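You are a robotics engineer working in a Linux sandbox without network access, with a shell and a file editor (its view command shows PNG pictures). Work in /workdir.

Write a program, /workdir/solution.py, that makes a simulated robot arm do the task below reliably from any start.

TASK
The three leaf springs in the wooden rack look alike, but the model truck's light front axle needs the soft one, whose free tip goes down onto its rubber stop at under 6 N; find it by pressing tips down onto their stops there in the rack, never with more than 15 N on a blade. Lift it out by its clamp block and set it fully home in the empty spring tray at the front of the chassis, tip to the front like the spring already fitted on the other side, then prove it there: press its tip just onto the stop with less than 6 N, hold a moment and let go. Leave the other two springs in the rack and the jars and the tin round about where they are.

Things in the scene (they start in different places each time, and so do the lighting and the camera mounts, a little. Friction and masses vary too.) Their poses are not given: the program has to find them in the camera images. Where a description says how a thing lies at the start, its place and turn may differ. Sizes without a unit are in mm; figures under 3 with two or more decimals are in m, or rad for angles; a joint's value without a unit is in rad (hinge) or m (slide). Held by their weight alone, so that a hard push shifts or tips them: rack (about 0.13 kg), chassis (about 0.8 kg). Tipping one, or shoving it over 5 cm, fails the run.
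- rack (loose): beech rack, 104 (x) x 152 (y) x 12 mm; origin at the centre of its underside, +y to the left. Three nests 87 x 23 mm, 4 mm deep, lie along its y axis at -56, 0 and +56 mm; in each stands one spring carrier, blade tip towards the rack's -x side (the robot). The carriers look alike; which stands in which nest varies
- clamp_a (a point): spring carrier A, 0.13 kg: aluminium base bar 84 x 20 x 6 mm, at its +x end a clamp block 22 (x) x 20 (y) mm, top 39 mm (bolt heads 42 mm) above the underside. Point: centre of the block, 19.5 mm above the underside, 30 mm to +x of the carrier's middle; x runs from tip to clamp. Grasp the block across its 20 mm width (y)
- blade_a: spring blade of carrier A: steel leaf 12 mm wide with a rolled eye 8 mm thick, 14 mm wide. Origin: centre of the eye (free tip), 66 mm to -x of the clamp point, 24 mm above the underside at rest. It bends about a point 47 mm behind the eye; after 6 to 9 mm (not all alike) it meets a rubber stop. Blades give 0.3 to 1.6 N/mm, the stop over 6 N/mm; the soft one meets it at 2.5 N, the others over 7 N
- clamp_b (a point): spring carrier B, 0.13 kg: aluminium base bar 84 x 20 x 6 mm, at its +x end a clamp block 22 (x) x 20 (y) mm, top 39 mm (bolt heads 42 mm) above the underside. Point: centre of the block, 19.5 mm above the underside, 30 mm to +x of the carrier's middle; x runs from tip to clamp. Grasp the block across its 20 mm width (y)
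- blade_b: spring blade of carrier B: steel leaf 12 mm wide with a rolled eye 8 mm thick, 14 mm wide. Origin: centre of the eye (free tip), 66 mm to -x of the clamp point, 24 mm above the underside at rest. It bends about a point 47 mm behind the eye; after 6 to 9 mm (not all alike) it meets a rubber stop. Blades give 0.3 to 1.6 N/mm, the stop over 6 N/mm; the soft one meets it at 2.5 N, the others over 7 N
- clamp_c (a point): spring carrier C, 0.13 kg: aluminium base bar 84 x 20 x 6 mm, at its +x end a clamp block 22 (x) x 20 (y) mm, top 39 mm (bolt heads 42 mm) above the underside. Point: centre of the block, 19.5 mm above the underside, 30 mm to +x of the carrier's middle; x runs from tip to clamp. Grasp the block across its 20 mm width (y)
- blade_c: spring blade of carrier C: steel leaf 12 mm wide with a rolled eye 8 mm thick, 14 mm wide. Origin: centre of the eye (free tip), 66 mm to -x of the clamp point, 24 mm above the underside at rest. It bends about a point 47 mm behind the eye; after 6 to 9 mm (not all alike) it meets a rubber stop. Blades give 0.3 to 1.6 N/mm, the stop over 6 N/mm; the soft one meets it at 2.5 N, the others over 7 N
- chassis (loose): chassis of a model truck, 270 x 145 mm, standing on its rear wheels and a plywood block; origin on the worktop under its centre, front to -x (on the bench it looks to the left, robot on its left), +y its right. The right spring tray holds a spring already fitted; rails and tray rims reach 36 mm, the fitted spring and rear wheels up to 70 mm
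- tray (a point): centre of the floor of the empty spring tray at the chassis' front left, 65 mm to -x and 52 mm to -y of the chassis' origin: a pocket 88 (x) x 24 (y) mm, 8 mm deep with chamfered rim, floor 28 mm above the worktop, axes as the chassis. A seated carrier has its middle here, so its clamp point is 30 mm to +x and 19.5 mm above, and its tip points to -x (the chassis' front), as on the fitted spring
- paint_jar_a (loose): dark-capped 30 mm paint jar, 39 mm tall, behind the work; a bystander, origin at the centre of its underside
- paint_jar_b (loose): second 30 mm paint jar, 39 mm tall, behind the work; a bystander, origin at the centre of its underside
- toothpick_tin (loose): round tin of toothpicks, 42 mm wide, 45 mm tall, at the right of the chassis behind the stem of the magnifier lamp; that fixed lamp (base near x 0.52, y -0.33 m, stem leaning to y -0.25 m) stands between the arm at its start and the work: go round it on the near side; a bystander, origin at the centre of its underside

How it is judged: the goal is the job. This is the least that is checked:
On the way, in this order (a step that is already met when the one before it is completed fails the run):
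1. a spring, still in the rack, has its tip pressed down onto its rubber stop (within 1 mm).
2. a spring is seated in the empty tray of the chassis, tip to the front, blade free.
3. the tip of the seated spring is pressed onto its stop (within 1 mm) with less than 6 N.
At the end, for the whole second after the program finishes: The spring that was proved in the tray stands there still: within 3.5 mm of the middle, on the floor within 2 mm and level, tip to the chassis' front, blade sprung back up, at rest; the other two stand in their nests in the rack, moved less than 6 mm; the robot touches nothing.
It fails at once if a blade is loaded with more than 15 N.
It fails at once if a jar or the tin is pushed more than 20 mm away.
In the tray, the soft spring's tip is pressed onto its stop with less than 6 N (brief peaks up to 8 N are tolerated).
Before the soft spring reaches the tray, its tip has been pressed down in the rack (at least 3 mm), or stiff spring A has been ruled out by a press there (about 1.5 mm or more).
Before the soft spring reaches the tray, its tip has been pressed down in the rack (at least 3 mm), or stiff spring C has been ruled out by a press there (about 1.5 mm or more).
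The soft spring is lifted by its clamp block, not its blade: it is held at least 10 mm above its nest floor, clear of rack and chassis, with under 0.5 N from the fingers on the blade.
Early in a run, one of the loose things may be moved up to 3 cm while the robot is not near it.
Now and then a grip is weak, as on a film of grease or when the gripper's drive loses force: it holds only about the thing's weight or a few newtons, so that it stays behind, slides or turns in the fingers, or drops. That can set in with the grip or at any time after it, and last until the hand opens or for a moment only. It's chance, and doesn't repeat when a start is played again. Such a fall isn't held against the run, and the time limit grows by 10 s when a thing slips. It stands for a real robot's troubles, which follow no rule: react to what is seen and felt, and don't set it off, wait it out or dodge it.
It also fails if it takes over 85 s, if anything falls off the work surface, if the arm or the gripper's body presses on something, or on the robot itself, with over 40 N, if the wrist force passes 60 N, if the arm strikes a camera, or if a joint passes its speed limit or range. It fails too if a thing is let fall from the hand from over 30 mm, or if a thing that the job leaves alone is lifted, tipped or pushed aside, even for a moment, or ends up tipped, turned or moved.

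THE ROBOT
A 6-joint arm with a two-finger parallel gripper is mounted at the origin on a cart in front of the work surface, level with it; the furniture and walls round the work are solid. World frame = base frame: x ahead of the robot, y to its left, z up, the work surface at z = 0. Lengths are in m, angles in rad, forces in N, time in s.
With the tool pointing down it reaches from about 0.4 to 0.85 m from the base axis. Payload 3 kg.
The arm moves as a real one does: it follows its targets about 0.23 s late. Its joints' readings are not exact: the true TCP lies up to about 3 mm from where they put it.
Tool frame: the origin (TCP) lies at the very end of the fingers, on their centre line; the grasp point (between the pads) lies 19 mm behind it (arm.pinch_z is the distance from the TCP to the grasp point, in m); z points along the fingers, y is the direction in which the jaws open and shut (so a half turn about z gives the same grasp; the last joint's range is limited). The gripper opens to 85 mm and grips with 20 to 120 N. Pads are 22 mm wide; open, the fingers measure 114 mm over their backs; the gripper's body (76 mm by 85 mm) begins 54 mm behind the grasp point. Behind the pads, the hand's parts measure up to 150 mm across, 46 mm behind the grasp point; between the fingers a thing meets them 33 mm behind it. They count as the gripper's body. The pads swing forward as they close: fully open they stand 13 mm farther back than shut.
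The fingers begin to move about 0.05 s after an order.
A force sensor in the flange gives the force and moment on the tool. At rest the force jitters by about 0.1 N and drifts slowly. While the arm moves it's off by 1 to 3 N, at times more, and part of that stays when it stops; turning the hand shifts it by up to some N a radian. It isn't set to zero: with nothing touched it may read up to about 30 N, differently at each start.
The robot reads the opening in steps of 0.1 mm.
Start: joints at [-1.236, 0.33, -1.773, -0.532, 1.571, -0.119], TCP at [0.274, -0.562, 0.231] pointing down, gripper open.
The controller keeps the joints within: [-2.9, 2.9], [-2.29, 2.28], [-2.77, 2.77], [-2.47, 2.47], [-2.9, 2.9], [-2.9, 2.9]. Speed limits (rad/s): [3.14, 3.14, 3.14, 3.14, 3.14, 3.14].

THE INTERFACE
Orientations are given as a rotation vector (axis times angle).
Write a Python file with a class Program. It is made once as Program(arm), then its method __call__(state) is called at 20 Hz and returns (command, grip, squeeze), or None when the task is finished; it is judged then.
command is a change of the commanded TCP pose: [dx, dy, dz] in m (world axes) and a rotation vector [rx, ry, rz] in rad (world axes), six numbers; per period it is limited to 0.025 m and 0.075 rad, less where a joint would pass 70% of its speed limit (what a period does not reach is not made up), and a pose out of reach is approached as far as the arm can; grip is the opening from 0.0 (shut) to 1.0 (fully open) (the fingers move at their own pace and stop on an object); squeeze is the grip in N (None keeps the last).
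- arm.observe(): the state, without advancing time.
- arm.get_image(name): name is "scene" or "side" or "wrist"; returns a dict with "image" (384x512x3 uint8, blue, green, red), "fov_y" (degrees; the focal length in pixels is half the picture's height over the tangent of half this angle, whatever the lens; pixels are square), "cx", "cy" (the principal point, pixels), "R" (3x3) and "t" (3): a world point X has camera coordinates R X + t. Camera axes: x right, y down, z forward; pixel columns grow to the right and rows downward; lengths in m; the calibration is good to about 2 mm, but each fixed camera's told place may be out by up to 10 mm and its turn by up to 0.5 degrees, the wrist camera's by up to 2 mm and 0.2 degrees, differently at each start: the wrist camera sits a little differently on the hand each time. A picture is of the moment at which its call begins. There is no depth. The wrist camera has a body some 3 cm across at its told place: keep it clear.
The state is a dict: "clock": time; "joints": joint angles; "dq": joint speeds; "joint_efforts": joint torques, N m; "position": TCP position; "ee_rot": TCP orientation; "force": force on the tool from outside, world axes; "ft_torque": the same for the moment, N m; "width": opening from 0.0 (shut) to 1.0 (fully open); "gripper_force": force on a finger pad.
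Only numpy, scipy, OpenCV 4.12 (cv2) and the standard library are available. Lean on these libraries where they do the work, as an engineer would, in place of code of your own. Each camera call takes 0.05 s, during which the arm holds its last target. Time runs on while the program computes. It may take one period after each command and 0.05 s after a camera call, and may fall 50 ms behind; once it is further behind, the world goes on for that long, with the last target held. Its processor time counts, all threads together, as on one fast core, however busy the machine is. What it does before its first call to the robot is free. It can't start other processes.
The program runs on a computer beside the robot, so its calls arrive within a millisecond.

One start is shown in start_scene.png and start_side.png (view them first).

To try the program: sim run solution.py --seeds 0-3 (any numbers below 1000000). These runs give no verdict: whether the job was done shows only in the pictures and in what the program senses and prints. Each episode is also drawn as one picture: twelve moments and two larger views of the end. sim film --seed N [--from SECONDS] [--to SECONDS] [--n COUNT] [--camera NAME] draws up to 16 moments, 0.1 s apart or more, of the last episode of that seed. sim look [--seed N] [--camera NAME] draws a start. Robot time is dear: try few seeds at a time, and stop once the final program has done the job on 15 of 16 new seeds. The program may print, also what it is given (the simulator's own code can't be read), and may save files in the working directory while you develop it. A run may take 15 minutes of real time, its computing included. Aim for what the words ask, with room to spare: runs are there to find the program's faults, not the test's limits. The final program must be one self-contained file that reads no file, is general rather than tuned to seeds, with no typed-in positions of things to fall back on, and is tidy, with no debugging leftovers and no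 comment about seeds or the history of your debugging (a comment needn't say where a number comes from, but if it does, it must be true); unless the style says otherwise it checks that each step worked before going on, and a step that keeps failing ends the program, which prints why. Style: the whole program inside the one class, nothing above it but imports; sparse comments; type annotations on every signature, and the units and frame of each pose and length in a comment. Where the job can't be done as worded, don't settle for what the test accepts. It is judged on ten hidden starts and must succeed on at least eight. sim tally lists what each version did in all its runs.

View /workdir/start_scene.png

View /workdir/start_side.png

```bash
cd /workdir; ls -la; sim --help; sim run --help; sim look --help; sim film --help; nproc; python3 -V
```

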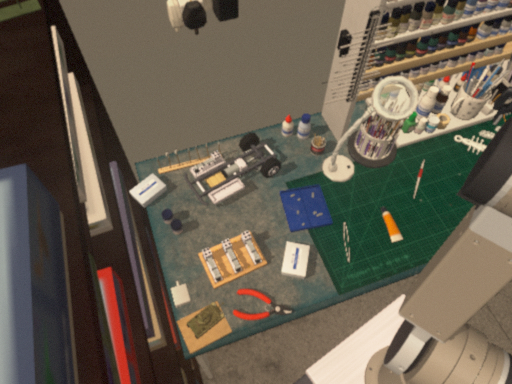

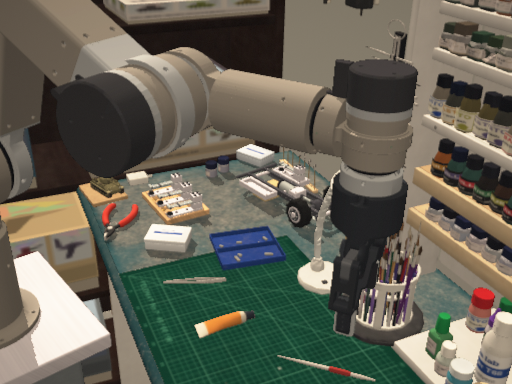

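```text
total 628
drwxr-xr-x  3 agent agent   4096 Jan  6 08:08 .
drwxr-xr-x 23 root  root    4096 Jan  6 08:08 ..
drwxr-xr-x  2 agent agent   4096 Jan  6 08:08 pics
-rw-r--r--  1 agent agent 336529 Jan  1  1970 start_scene.png
-rw-r--r--  1 agent agent 289617 Jan  1  1970 start_side.png
usage: sim [-h] {run,look,film,tally} ...

positional arguments:
  {run,look,film,tally}

options:
  -h, --help            show this help message and exit
usage: sim run [-h] [--seeds SEEDS] [--film] program

positional arguments:
  program

options:
  -h, --help     show this help message and exit
  --seeds SEEDS
  --film
usage: sim look [-h] [--seed SEED] [--camera CAMERA]

options:
  -h, --help       show this help message and exit
  --seed SEED
  --camera CAMERA
usage: sim film [-h] [--seed SEED] [--from START] [--to STOP] [--n N]
                [--camera CAMERA]

options:
  -h, --help       show this help message and exit
  --seed SEED
  --from START
  --to STOP
  --n N
  --camera CAMERA
4
Python 3.13.15
```

```bash
cd /workdir; sim look --seed 1; sim look --seed 2 --camera scene; sim look --seed 2 --camera wrist; ls -la pics; sim tally
cat > p0.py <<'E'
import numpy as np, cv2, pickle
class Program:
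    def __init__(s, arm):
        s.arm=arm
        print(arm.observe(), arm.pinch_z, [a for a in dir(arm) if not a.startswith('_')])
        for n in ('scene','side','wrist'):
            d=arm.get_image(n); im=d.pop('image')
            print(n,d,'pos',-np.array(d['R']).T@d['t'])
    def __call__(s,st): return None
E
sim run p0.py --seeds 0
```

```text
picture: /workdir/pics/look_1.png
picture: /workdir/pics/look_2.png
picture: /workdir/pics/look_3.png
total 1020
drwxr-xr-x 2 agent agent   4096 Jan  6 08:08 .
drwxr-xr-x 3 agent agent   4096 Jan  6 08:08 ..
-rw-r--r-- 1 agent agent 344539 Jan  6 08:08 look_1.png
-rw-r--r-- 1 agent agent 350036 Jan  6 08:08 look_2.png
-rw-r--r-- 1 agent agent 334170 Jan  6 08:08 look_3.png
no runs yet
seed 0: ran (1.45 s)
  peaks (forces smoothed over 0.04 s; joint_speed as a share of its limit): {'wrist_N': 0.02, 'joint_speed': 0.0}
  printed:
    {'clock': 0.0, 'joints': array([-1.23602357,  0.33038138, -1.77326858, -0.53166891,  1.57079938,
           -0.11901658]), 'dq': array([ 1.24899909e-03, -9.17255375e-04, -2.79287477e-03, -5.33728671e-04,
           -1.94855878e-03,  9.03176585e-05]), 'joint_efforts': array([ 8.90545284e-03, -4.93174161e+01,  2.29750555e+01, -5.65407723e+00,
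            4.74140501e-04,  5.21254657e-03]), 'position': array([ 0.27388872, -0.56152957,  0.23073661]), 'ee_rot': array([-2.66359266e+00,  1.66439051e+00,  1.44657488e-03]), 'force': array([  4.31043309,   7.65366522, -12.77963766]), 'ft_torque': array([ 0.2401671 , -0.02507198,  0.06744491]), 'gripper_force': 0.0, 'width': 0.9998126463700234} 0.0187 ['PlanningError', 'get_image', 'observe', 'pinch_z']
    scene {'fov_y': 50.19052796766461, 'cx': 253.14426536080327, 'cy': 193.96429697724875, 'R': array([[-0.62633989, -0.77937983, -0.01629183],
           [-0.65996023,  0.54126139, -0.52104568],
           [ 0.41491063, -0.31559973, -0.85337329]]), 't': array([0.3271554 , 0.40088311, 0.9154454 ])} pos [0.08964936 0.32691009 0.99542503]
    side {'fov_y': 36.15880740505986, 'cx': 253.73362557098818, 'cy': 191.8160947109209, 'R': array([[ 0.75218532, -0.65851281, -0.02404429],
           [-0.32883291, -0.34348815, -0.87970723],
           [ 0.57103955,  0.66960941, -0.47490743]]), 't': array([-0.43670783,  0.2229521 ,  1.02651202])} pos [-0.18437975 -0.89835841  0.67313043]
    wrist {'fov_y': 56.802725833966434, 'cx': 263.2062733479849, 'cy': 194.99629247736553, 'R': array([[-8.98447310e-01, -4.39080503e-01, -8.61514904e-04],
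           [-4.20720132e-01,  8.60313507e-01,  2.87845862e-01],
           [-1.25646333e-01,  2.58976797e-01, -9.57676364e-01]]), 't': array([-0.0075572 ,  0.55990024,  0.55884766])} pos [ 0.29898872 -0.62973654  0.37402371]
1 run
```

View /workdir/pics/look_1.png

View /workdir/pics/look_2.png

View /workdir/pics/look_3.png

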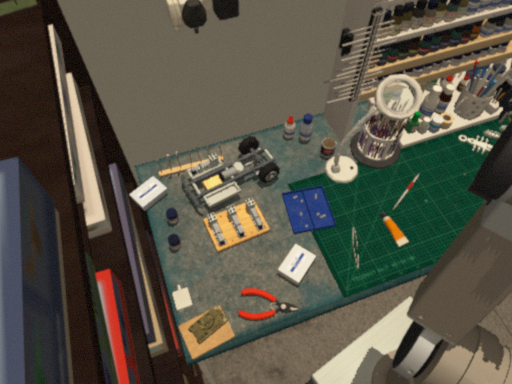

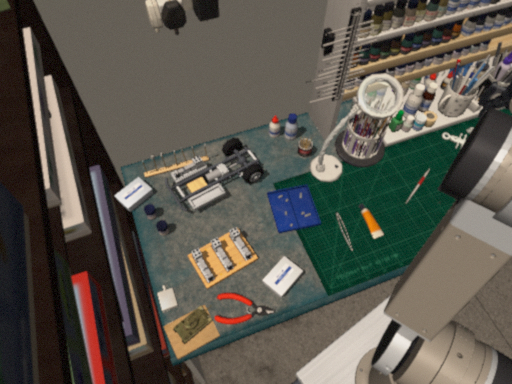

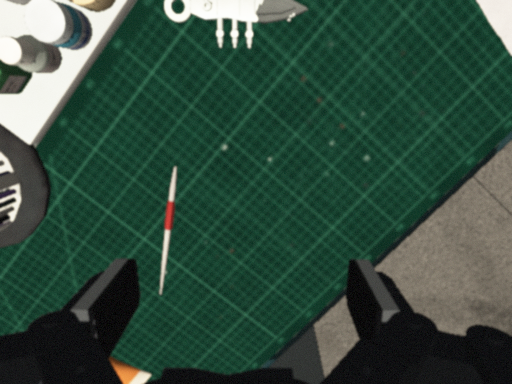

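```bash
cd /workdir; mkdir -p d; cat > p0.py <<'E'
import numpy as np, cv2, pickle,os,time
class Program:
    def __init__(s, arm):
        s.arm=arm
        D={n:arm.get_image(n) for n in ('scene','side','wrist')}
        D['st']=arm.observe()
        pickle.dump(D,open('/workdir/d/s_%d.pkl'%time.time_ns(),'wb'))
    def __call__(s,st): return None
E
sim run p0.py --seeds 0-7 | grep seed; ls d
cat > u.py <<'E'
import numpy as np, cv2, pickle, glob
from scipy.spatial.transform import Rotation as Ro
def K(d):
    f=192/np.tan(np.radians(d['fov_y'])/2); return np.array([[f,0,d['cx']],[0,f,d['cy']],[0,0,1]])
def proj(d,X):
    c=(np.asarray(X,float)@d['R'].T+d['t'])@K(d).T; return c[...,:2]/c[...,2:]
def back(d,uv,z):
    o=-d['R'].T@d['t']; r=d['R'].T@np.linalg.solve(K(d),[*uv,1]); return o+r*(z-o[2])/r[2]
def top(d,x0,x1,y0,y1,z,res):
    xs=np.arange(x1,x0,-res); ys=np.arange(y1,y0,-res)
    X=np.stack(np.broadcast_arrays(xs[:,None],ys[None],z),-1)
    uv=proj(d,X).astype(np.float32)
    return cv2.remap(d['image'],uv[...,0],uv[...,1],cv2.INTER_CUBIC)
E
python3 -c "
from u import *
T=[]
for f in sorted(glob.glob('d/s_*')):
    D=pickle.load(open(f,'rb')); t=top(D['scene'],.3,.85,-.3,.3,.012,.0013)
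    for x in np.arange(.3,.86,.1): cv2.line(t,(0,int((.85-x)/.0013)),(12,int((.85-x)/.0013)),(0,255,255))
    for y in np.arange(-.3,.31,.1): cv2.line(t,(int((.3-y)/.0013),0),(int((.3-y)/.0013),12),(0,255,255))
    T.append(t)
    w=D['wrist'];R=Ro.from_rotvec(D['st']['ee_rot']).as_matrix()
    print(R.T@(-w['R'].T@w['t']-D['st']['position']), (R.T@w['R'].T).round(3).tolist(),w['fov_y'],D['scene']['fov_y'])
cv2.imwrite('o.png',np.vstack([np.hstack(T[:4]),np.hstack(T[4:])]))
"
```

View /workdir/o.png

```text
seed 0: ran (1.45 s)
seed 1: ran (1.45 s)
seed 2: ran (1.45 s)
seed 3: ran (1.45 s)
seed 4: ran (1.45 s)
seed 5: ran (1.45 s)
seed 6: ran (1.45 s)
seed 7: ran (1.45 s)
s_1799222954367929024.pkl
s_1799222955654142624.pkl
s_1799222957724629655.pkl
s_1799222957938676808.pkl
s_1799222962459287501.pkl
s_1799222963568262215.pkl
s_1799222965442447045.pkl
s_1799222965901860874.pkl
[ 0.07214158  0.00731466 -0.14338673] [[0.001, -0.958, -0.287], [1.0, 0.001, -0.0], [0.001, -0.287, 0.958]] 56.802725833966434 50.19052796766461
[ 0.07214239  0.00732011 -0.14338286] [[0.001, -0.958, -0.287], [1.0, 0.001, -0.0], [0.001, -0.287, 0.958]] 56.802725833966434 50.19052796766461
[ 0.07213907  0.00733033 -0.14337972] [[0.001, -0.958, -0.287], [1.0, 0.001, -0.0], [0.001, -0.287, 0.958]] 56.802725833966434 50.19052796766461
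[ 0.07213988  0.00732624 -0.14338832] [[0.001, -0.958, -0.287], [1.0, 0.001, -0.0], [0.001, -0.287, 0.958]] 56.802725833966434 50.19052796766461
[ 0.07214132  0.00732906 -0.14337627] [[0.001, -0.958, -0.287], [1.0, 0.001, -0.0], [0.001, -0.287, 0.958]] 56.802725833966434 50.19052796766461
[ 0.07213735  0.007329   -0.14339353] [[0.001, -0.958, -0.287], [1.0, 0.001, -0.0], [0.001, -0.287, 0.958]] 56.802725833966434 50.19052796766461
[ 0.07213815  0.00732662 -0.14337697] [[0.001, -0.958, -0.287], [1.0, 0.001, -0.0], [0.001, -0.287, 0.958]] 56.802725833966434 50.19052796766461
[ 0.07214256  0.00732619 -0.1433857 ] [[0.001, -0.958, -0.287], [1.0, 0.001, -0.0], [0.001, -0.287, 0.958]] 56.802725833966434 50.19052796766461
```

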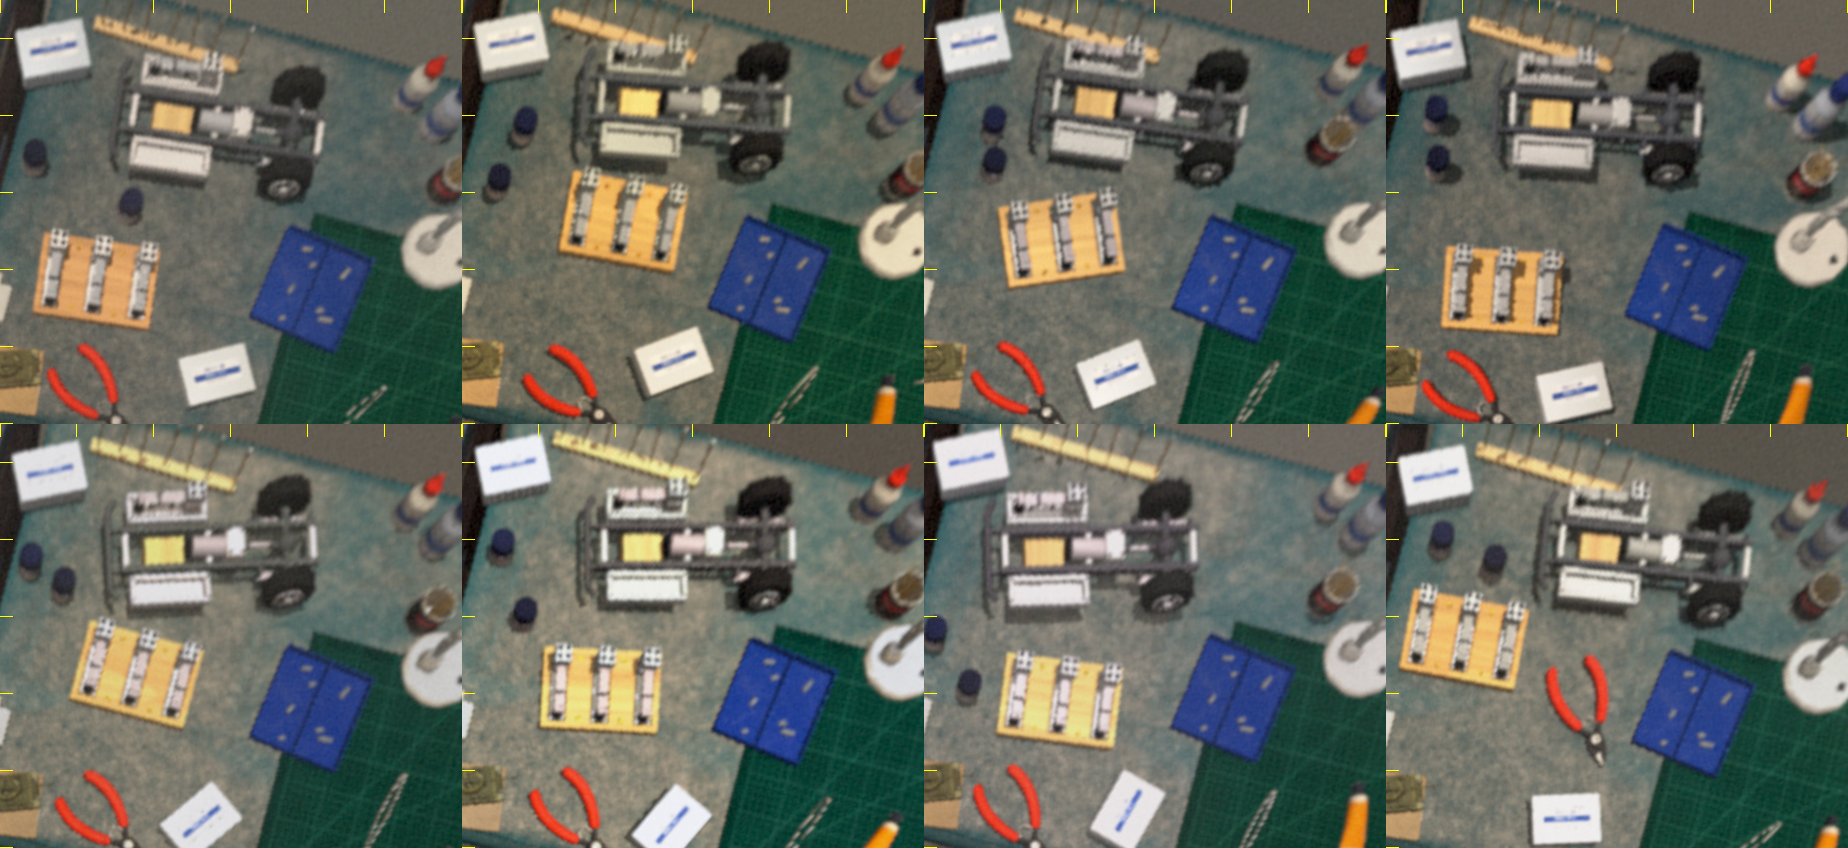

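```bash
cd /workdir; python3 -c "
from u import *
D=pickle.load(open(sorted(glob.glob('d/s_*'))[1],'rb'))
for z in (.1,.2,.25,.3,.35,.4): print(z,back(D['scene'],(398,97),z),proj(D['side'],back(D['scene'],(398,97),z)))
"
cat > base.py <<'E'
import numpy as np, cv2, pickle,os,time
from scipy.spatial.transform import Rotation as Ro
def down(yaw): return Ro.from_euler('z',yaw)*Ro.from_euler('x',np.pi)
class Base:
    def __init__(s, arm):
        s.arm=arm; s.st=arm.observe(); s.p=s.st['position'].copy(); s.r=Ro.from_rotvec(s.st['ee_rot']); s.grip=1.; s.sq=40
        s.log=[]; s.ims=[]; s.g=s.run(); s.tag=''
    def __call__(s,st):
        s.st=st; s.log.append(dict(st,cmd=s.p.copy(),tag=s.tag))
        try: return next(s.g)
        except StopIteration:
            pickle.dump((s.log,s.ims),open('/workdir/d/%s_%d.pkl'%(s.name,time.time_ns()),'wb')); return None
    def step(s,p,r):
        c=np.r_[p-s.p,(r*s.r.inv()).as_rotvec()]; s.p=np.array(p,float); s.r=r
        return c,s.grip,s.sq
    def wait(s,t):
        for _ in range(round(t*20)): yield s.step(s.p,s.r)
    def move(s,p,yaw=None,v=.25,w=.9):
        p=np.array(p,float);p0=s.p.copy();r0=s.r;dr=(down(yaw)*r0.inv()).as_rotvec() if yaw is not None else np.zeros(3)
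        n=int(max(np.linalg.norm(p-p0)/v,np.linalg.norm(dr)/w,.15)*20*1.5)+1
        for i in range(1,n+1):
            u=i/n;u=u*u*(3-2*u); yield s.step(p0+u*(p-p0),Ro.from_rotvec(u*dr)*r0)
    def snap(s,n='wrist'):
        st=s.arm.observe(); d=s.arm.get_image(n); d['st']=st; s.ims.append(d); print(len(s.ims)-1,round(st['clock'],2),(st['position']-s.p)*1e3,st['joints'].round(2),st['force'].round(2)); return d
E
cat > p1.py <<'E'
class Program(Base):
    name='e1'
    def run(s):
        yield from s.move((.33,-.3,.25),-.6)
        yield from s.move((.42,-.05,.25),0)
        yield from s.move((.53,.13,.2),0); yield from s.wait(.6); s.snap(); s.snap('scene'); s.snap('side')
        yield from s.move((.49,.15,.12),0); yield from s.wait(.6); s.snap()
        s.grip=0
        yield from s.move((.49,.15,.075),0); yield from s.wait(.8); s.snap()
        s.grip=1
        yield from s.move((.55,.1,.15),0)
        yield from s.move((.63,.09,.15),-1.57); yield from s.wait(.6); s.snap()
        yield from s.move((.63,.09,.10),-1.57); yield from s.wait(.6); s.snap(); s.snap('scene'); s.snap('side')
E
cat base.py p1.py > t.py; sim run t.py --seeds 3
python3 -c "
from u import *
L,I=pickle.load(open(sorted(glob.glob('d/e1_*'))[-1],'rb'))
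im=[d['image'] for d in I]
cv2.imwrite('o.png',np.vstack([np.hstack(im[i:i+3]) for i in (0,3,6)]))
"
```

View /workdir/o.png

```text
0.1 [ 0.59866917 -0.52535706  0.1       ] [462.38787032 263.75931328]
0.2 [ 0.54375042 -0.42786672  0.2       ] [400.73206767 200.60366192]
0.25 [ 0.51629104 -0.37912155  0.25      ] [369.06237997 168.16357245]
0.3 [ 0.48883167 -0.33037638  0.3       ] [336.81088186 135.12751935]
0.35 [ 0.46137229 -0.2816312   0.35      ] [303.96139185 101.4789275 ]
0.4 [ 0.43391292 -0.23288603  0.4       ] [270.49712278  67.2006014 ]
seed 3: ran (14.0 s)
  peaks (forces smoothed over 0.04 s; joint_speed as a share of its limit): {'wrist_N': 1.53, 'joint_speed': 0.28}
  printed:
    0 5.2 [ 0.00844712 -0.27992914  0.60298894] [ 0.1   0.19 -2.08 -0.7   1.57  0.1 ] [ 2.62 -0.28 -0.45]
    1 5.25 [ 0.03644681 -0.24880879  0.59607997] [ 0.1   0.19 -2.08 -0.7   1.57  0.1 ] [ 2.47  0.04 -0.42]
    2 5.3 [ 0.05180182 -0.22140201  0.59283214] [ 0.1   0.19 -2.08 -0.7   1.57  0.1 ] [ 2.4  -0.03 -0.45]
    3 6.5 [ 0.78102911 -0.11339599  1.26057947] [ 0.15  0.32 -2.28 -1.04  1.57  0.15] [2.75 0.53 0.79]
    4 7.65 [ 0.10050005 -0.1251078   0.65592909] [ 0.15  0.47 -2.31 -1.22  1.57  0.15] [ 2.54 -0.31  0.39]
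    5 11.6 [ 0.09077258 -0.23311485  0.74430345] [ 0.03  0.49 -1.84 -0.76  1.57  1.59] [ 3.18 -0.5  -0.2 ]
    6 12.55 [ 0.437888   -0.22992882  1.14366456] [ 0.03  0.6  -1.87 -0.9   1.57  1.6 ] [ 3.43 -0.24  0.4 ]
    7 12.6 [ 0.36410169 -0.23881236  0.99401763] [ 0.03  0.6  -1.87 -0.9   1.57  1.6 ] [3.97 0.   0.49]
    8 12.65 [ 0.29449398 -0.23373787  0.87904866] [ 0.03  0.6  -1.87 -0.9   1.57  1.6 ] [ 3.94 -0.3  -0.04]
seed 3 drawn, picture: /workdir/pics/film_10_3.png
1 run
```

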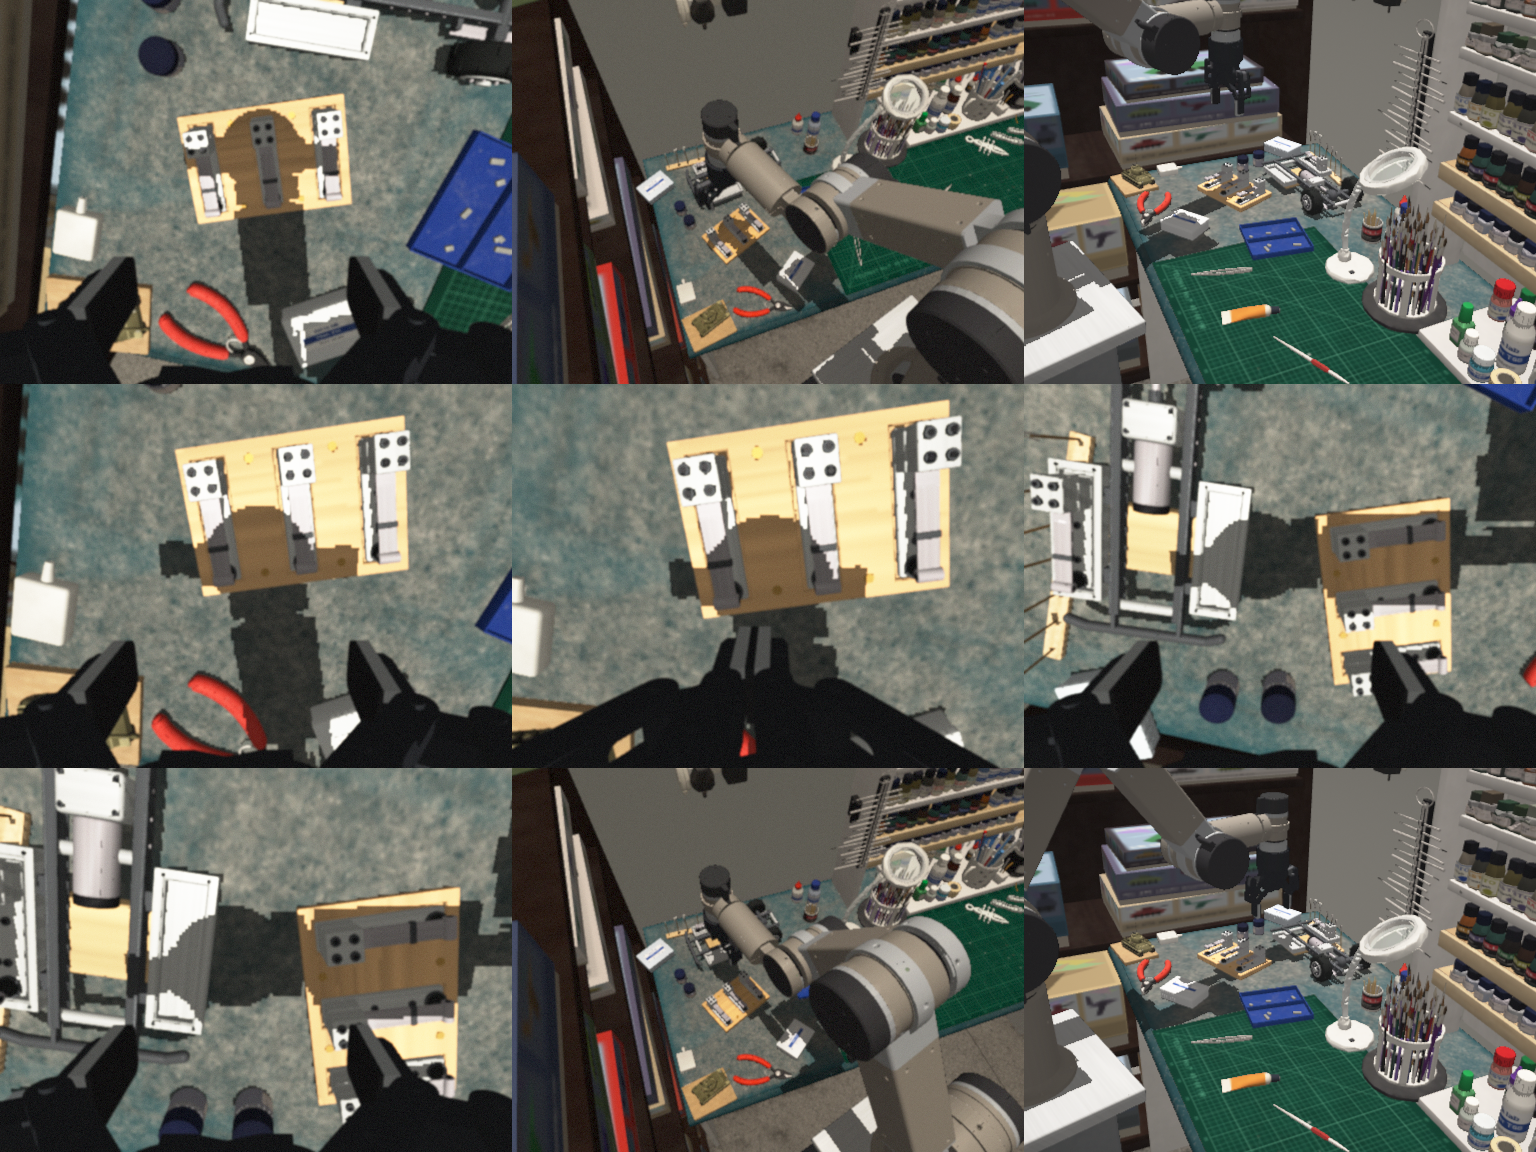

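```bash
cd /workdir; python3 -c "
from u import *
L,I=pickle.load(open(sorted(glob.glob('d/e1_*'))[-1],'rb'))
a=top(I[4],.48,.64,.06,.25,.047,.0002); b=top(I[6],.57,.73,-.0,.19,.036,.0002)
c=cv2.resize(I[4]['image'][:300,130:490],None,fx=2.64,fy=2.64,interpolation=cv2.INTER_CUBIC)
e=cv2.resize(I[5]['image'][:300,:360],None,fx=2.64,fy=2.64,interpolation=cv2.INTER_CUBIC)
cv2.imwrite('o.png',np.vstack([np.hstack([a[:,:950],b[:,:950]]),np.hstack([c,e])]))
import matplotlib
"; python3 -c "import PIL, matplotlib"
```

View /workdir/o.png

View /workdir/pics/film_10_3.png

```text
Traceback (most recent call last):
  File "<string>", line 8, in <module>
    import matplotlib
ModuleNotFoundError: No module named 'matplotlib'
Traceback (most recent call last):
  File "<string>", line 1, in <module>
    import PIL, matplotlib
ModuleNotFoundError: No module named 'matplotlib'
```

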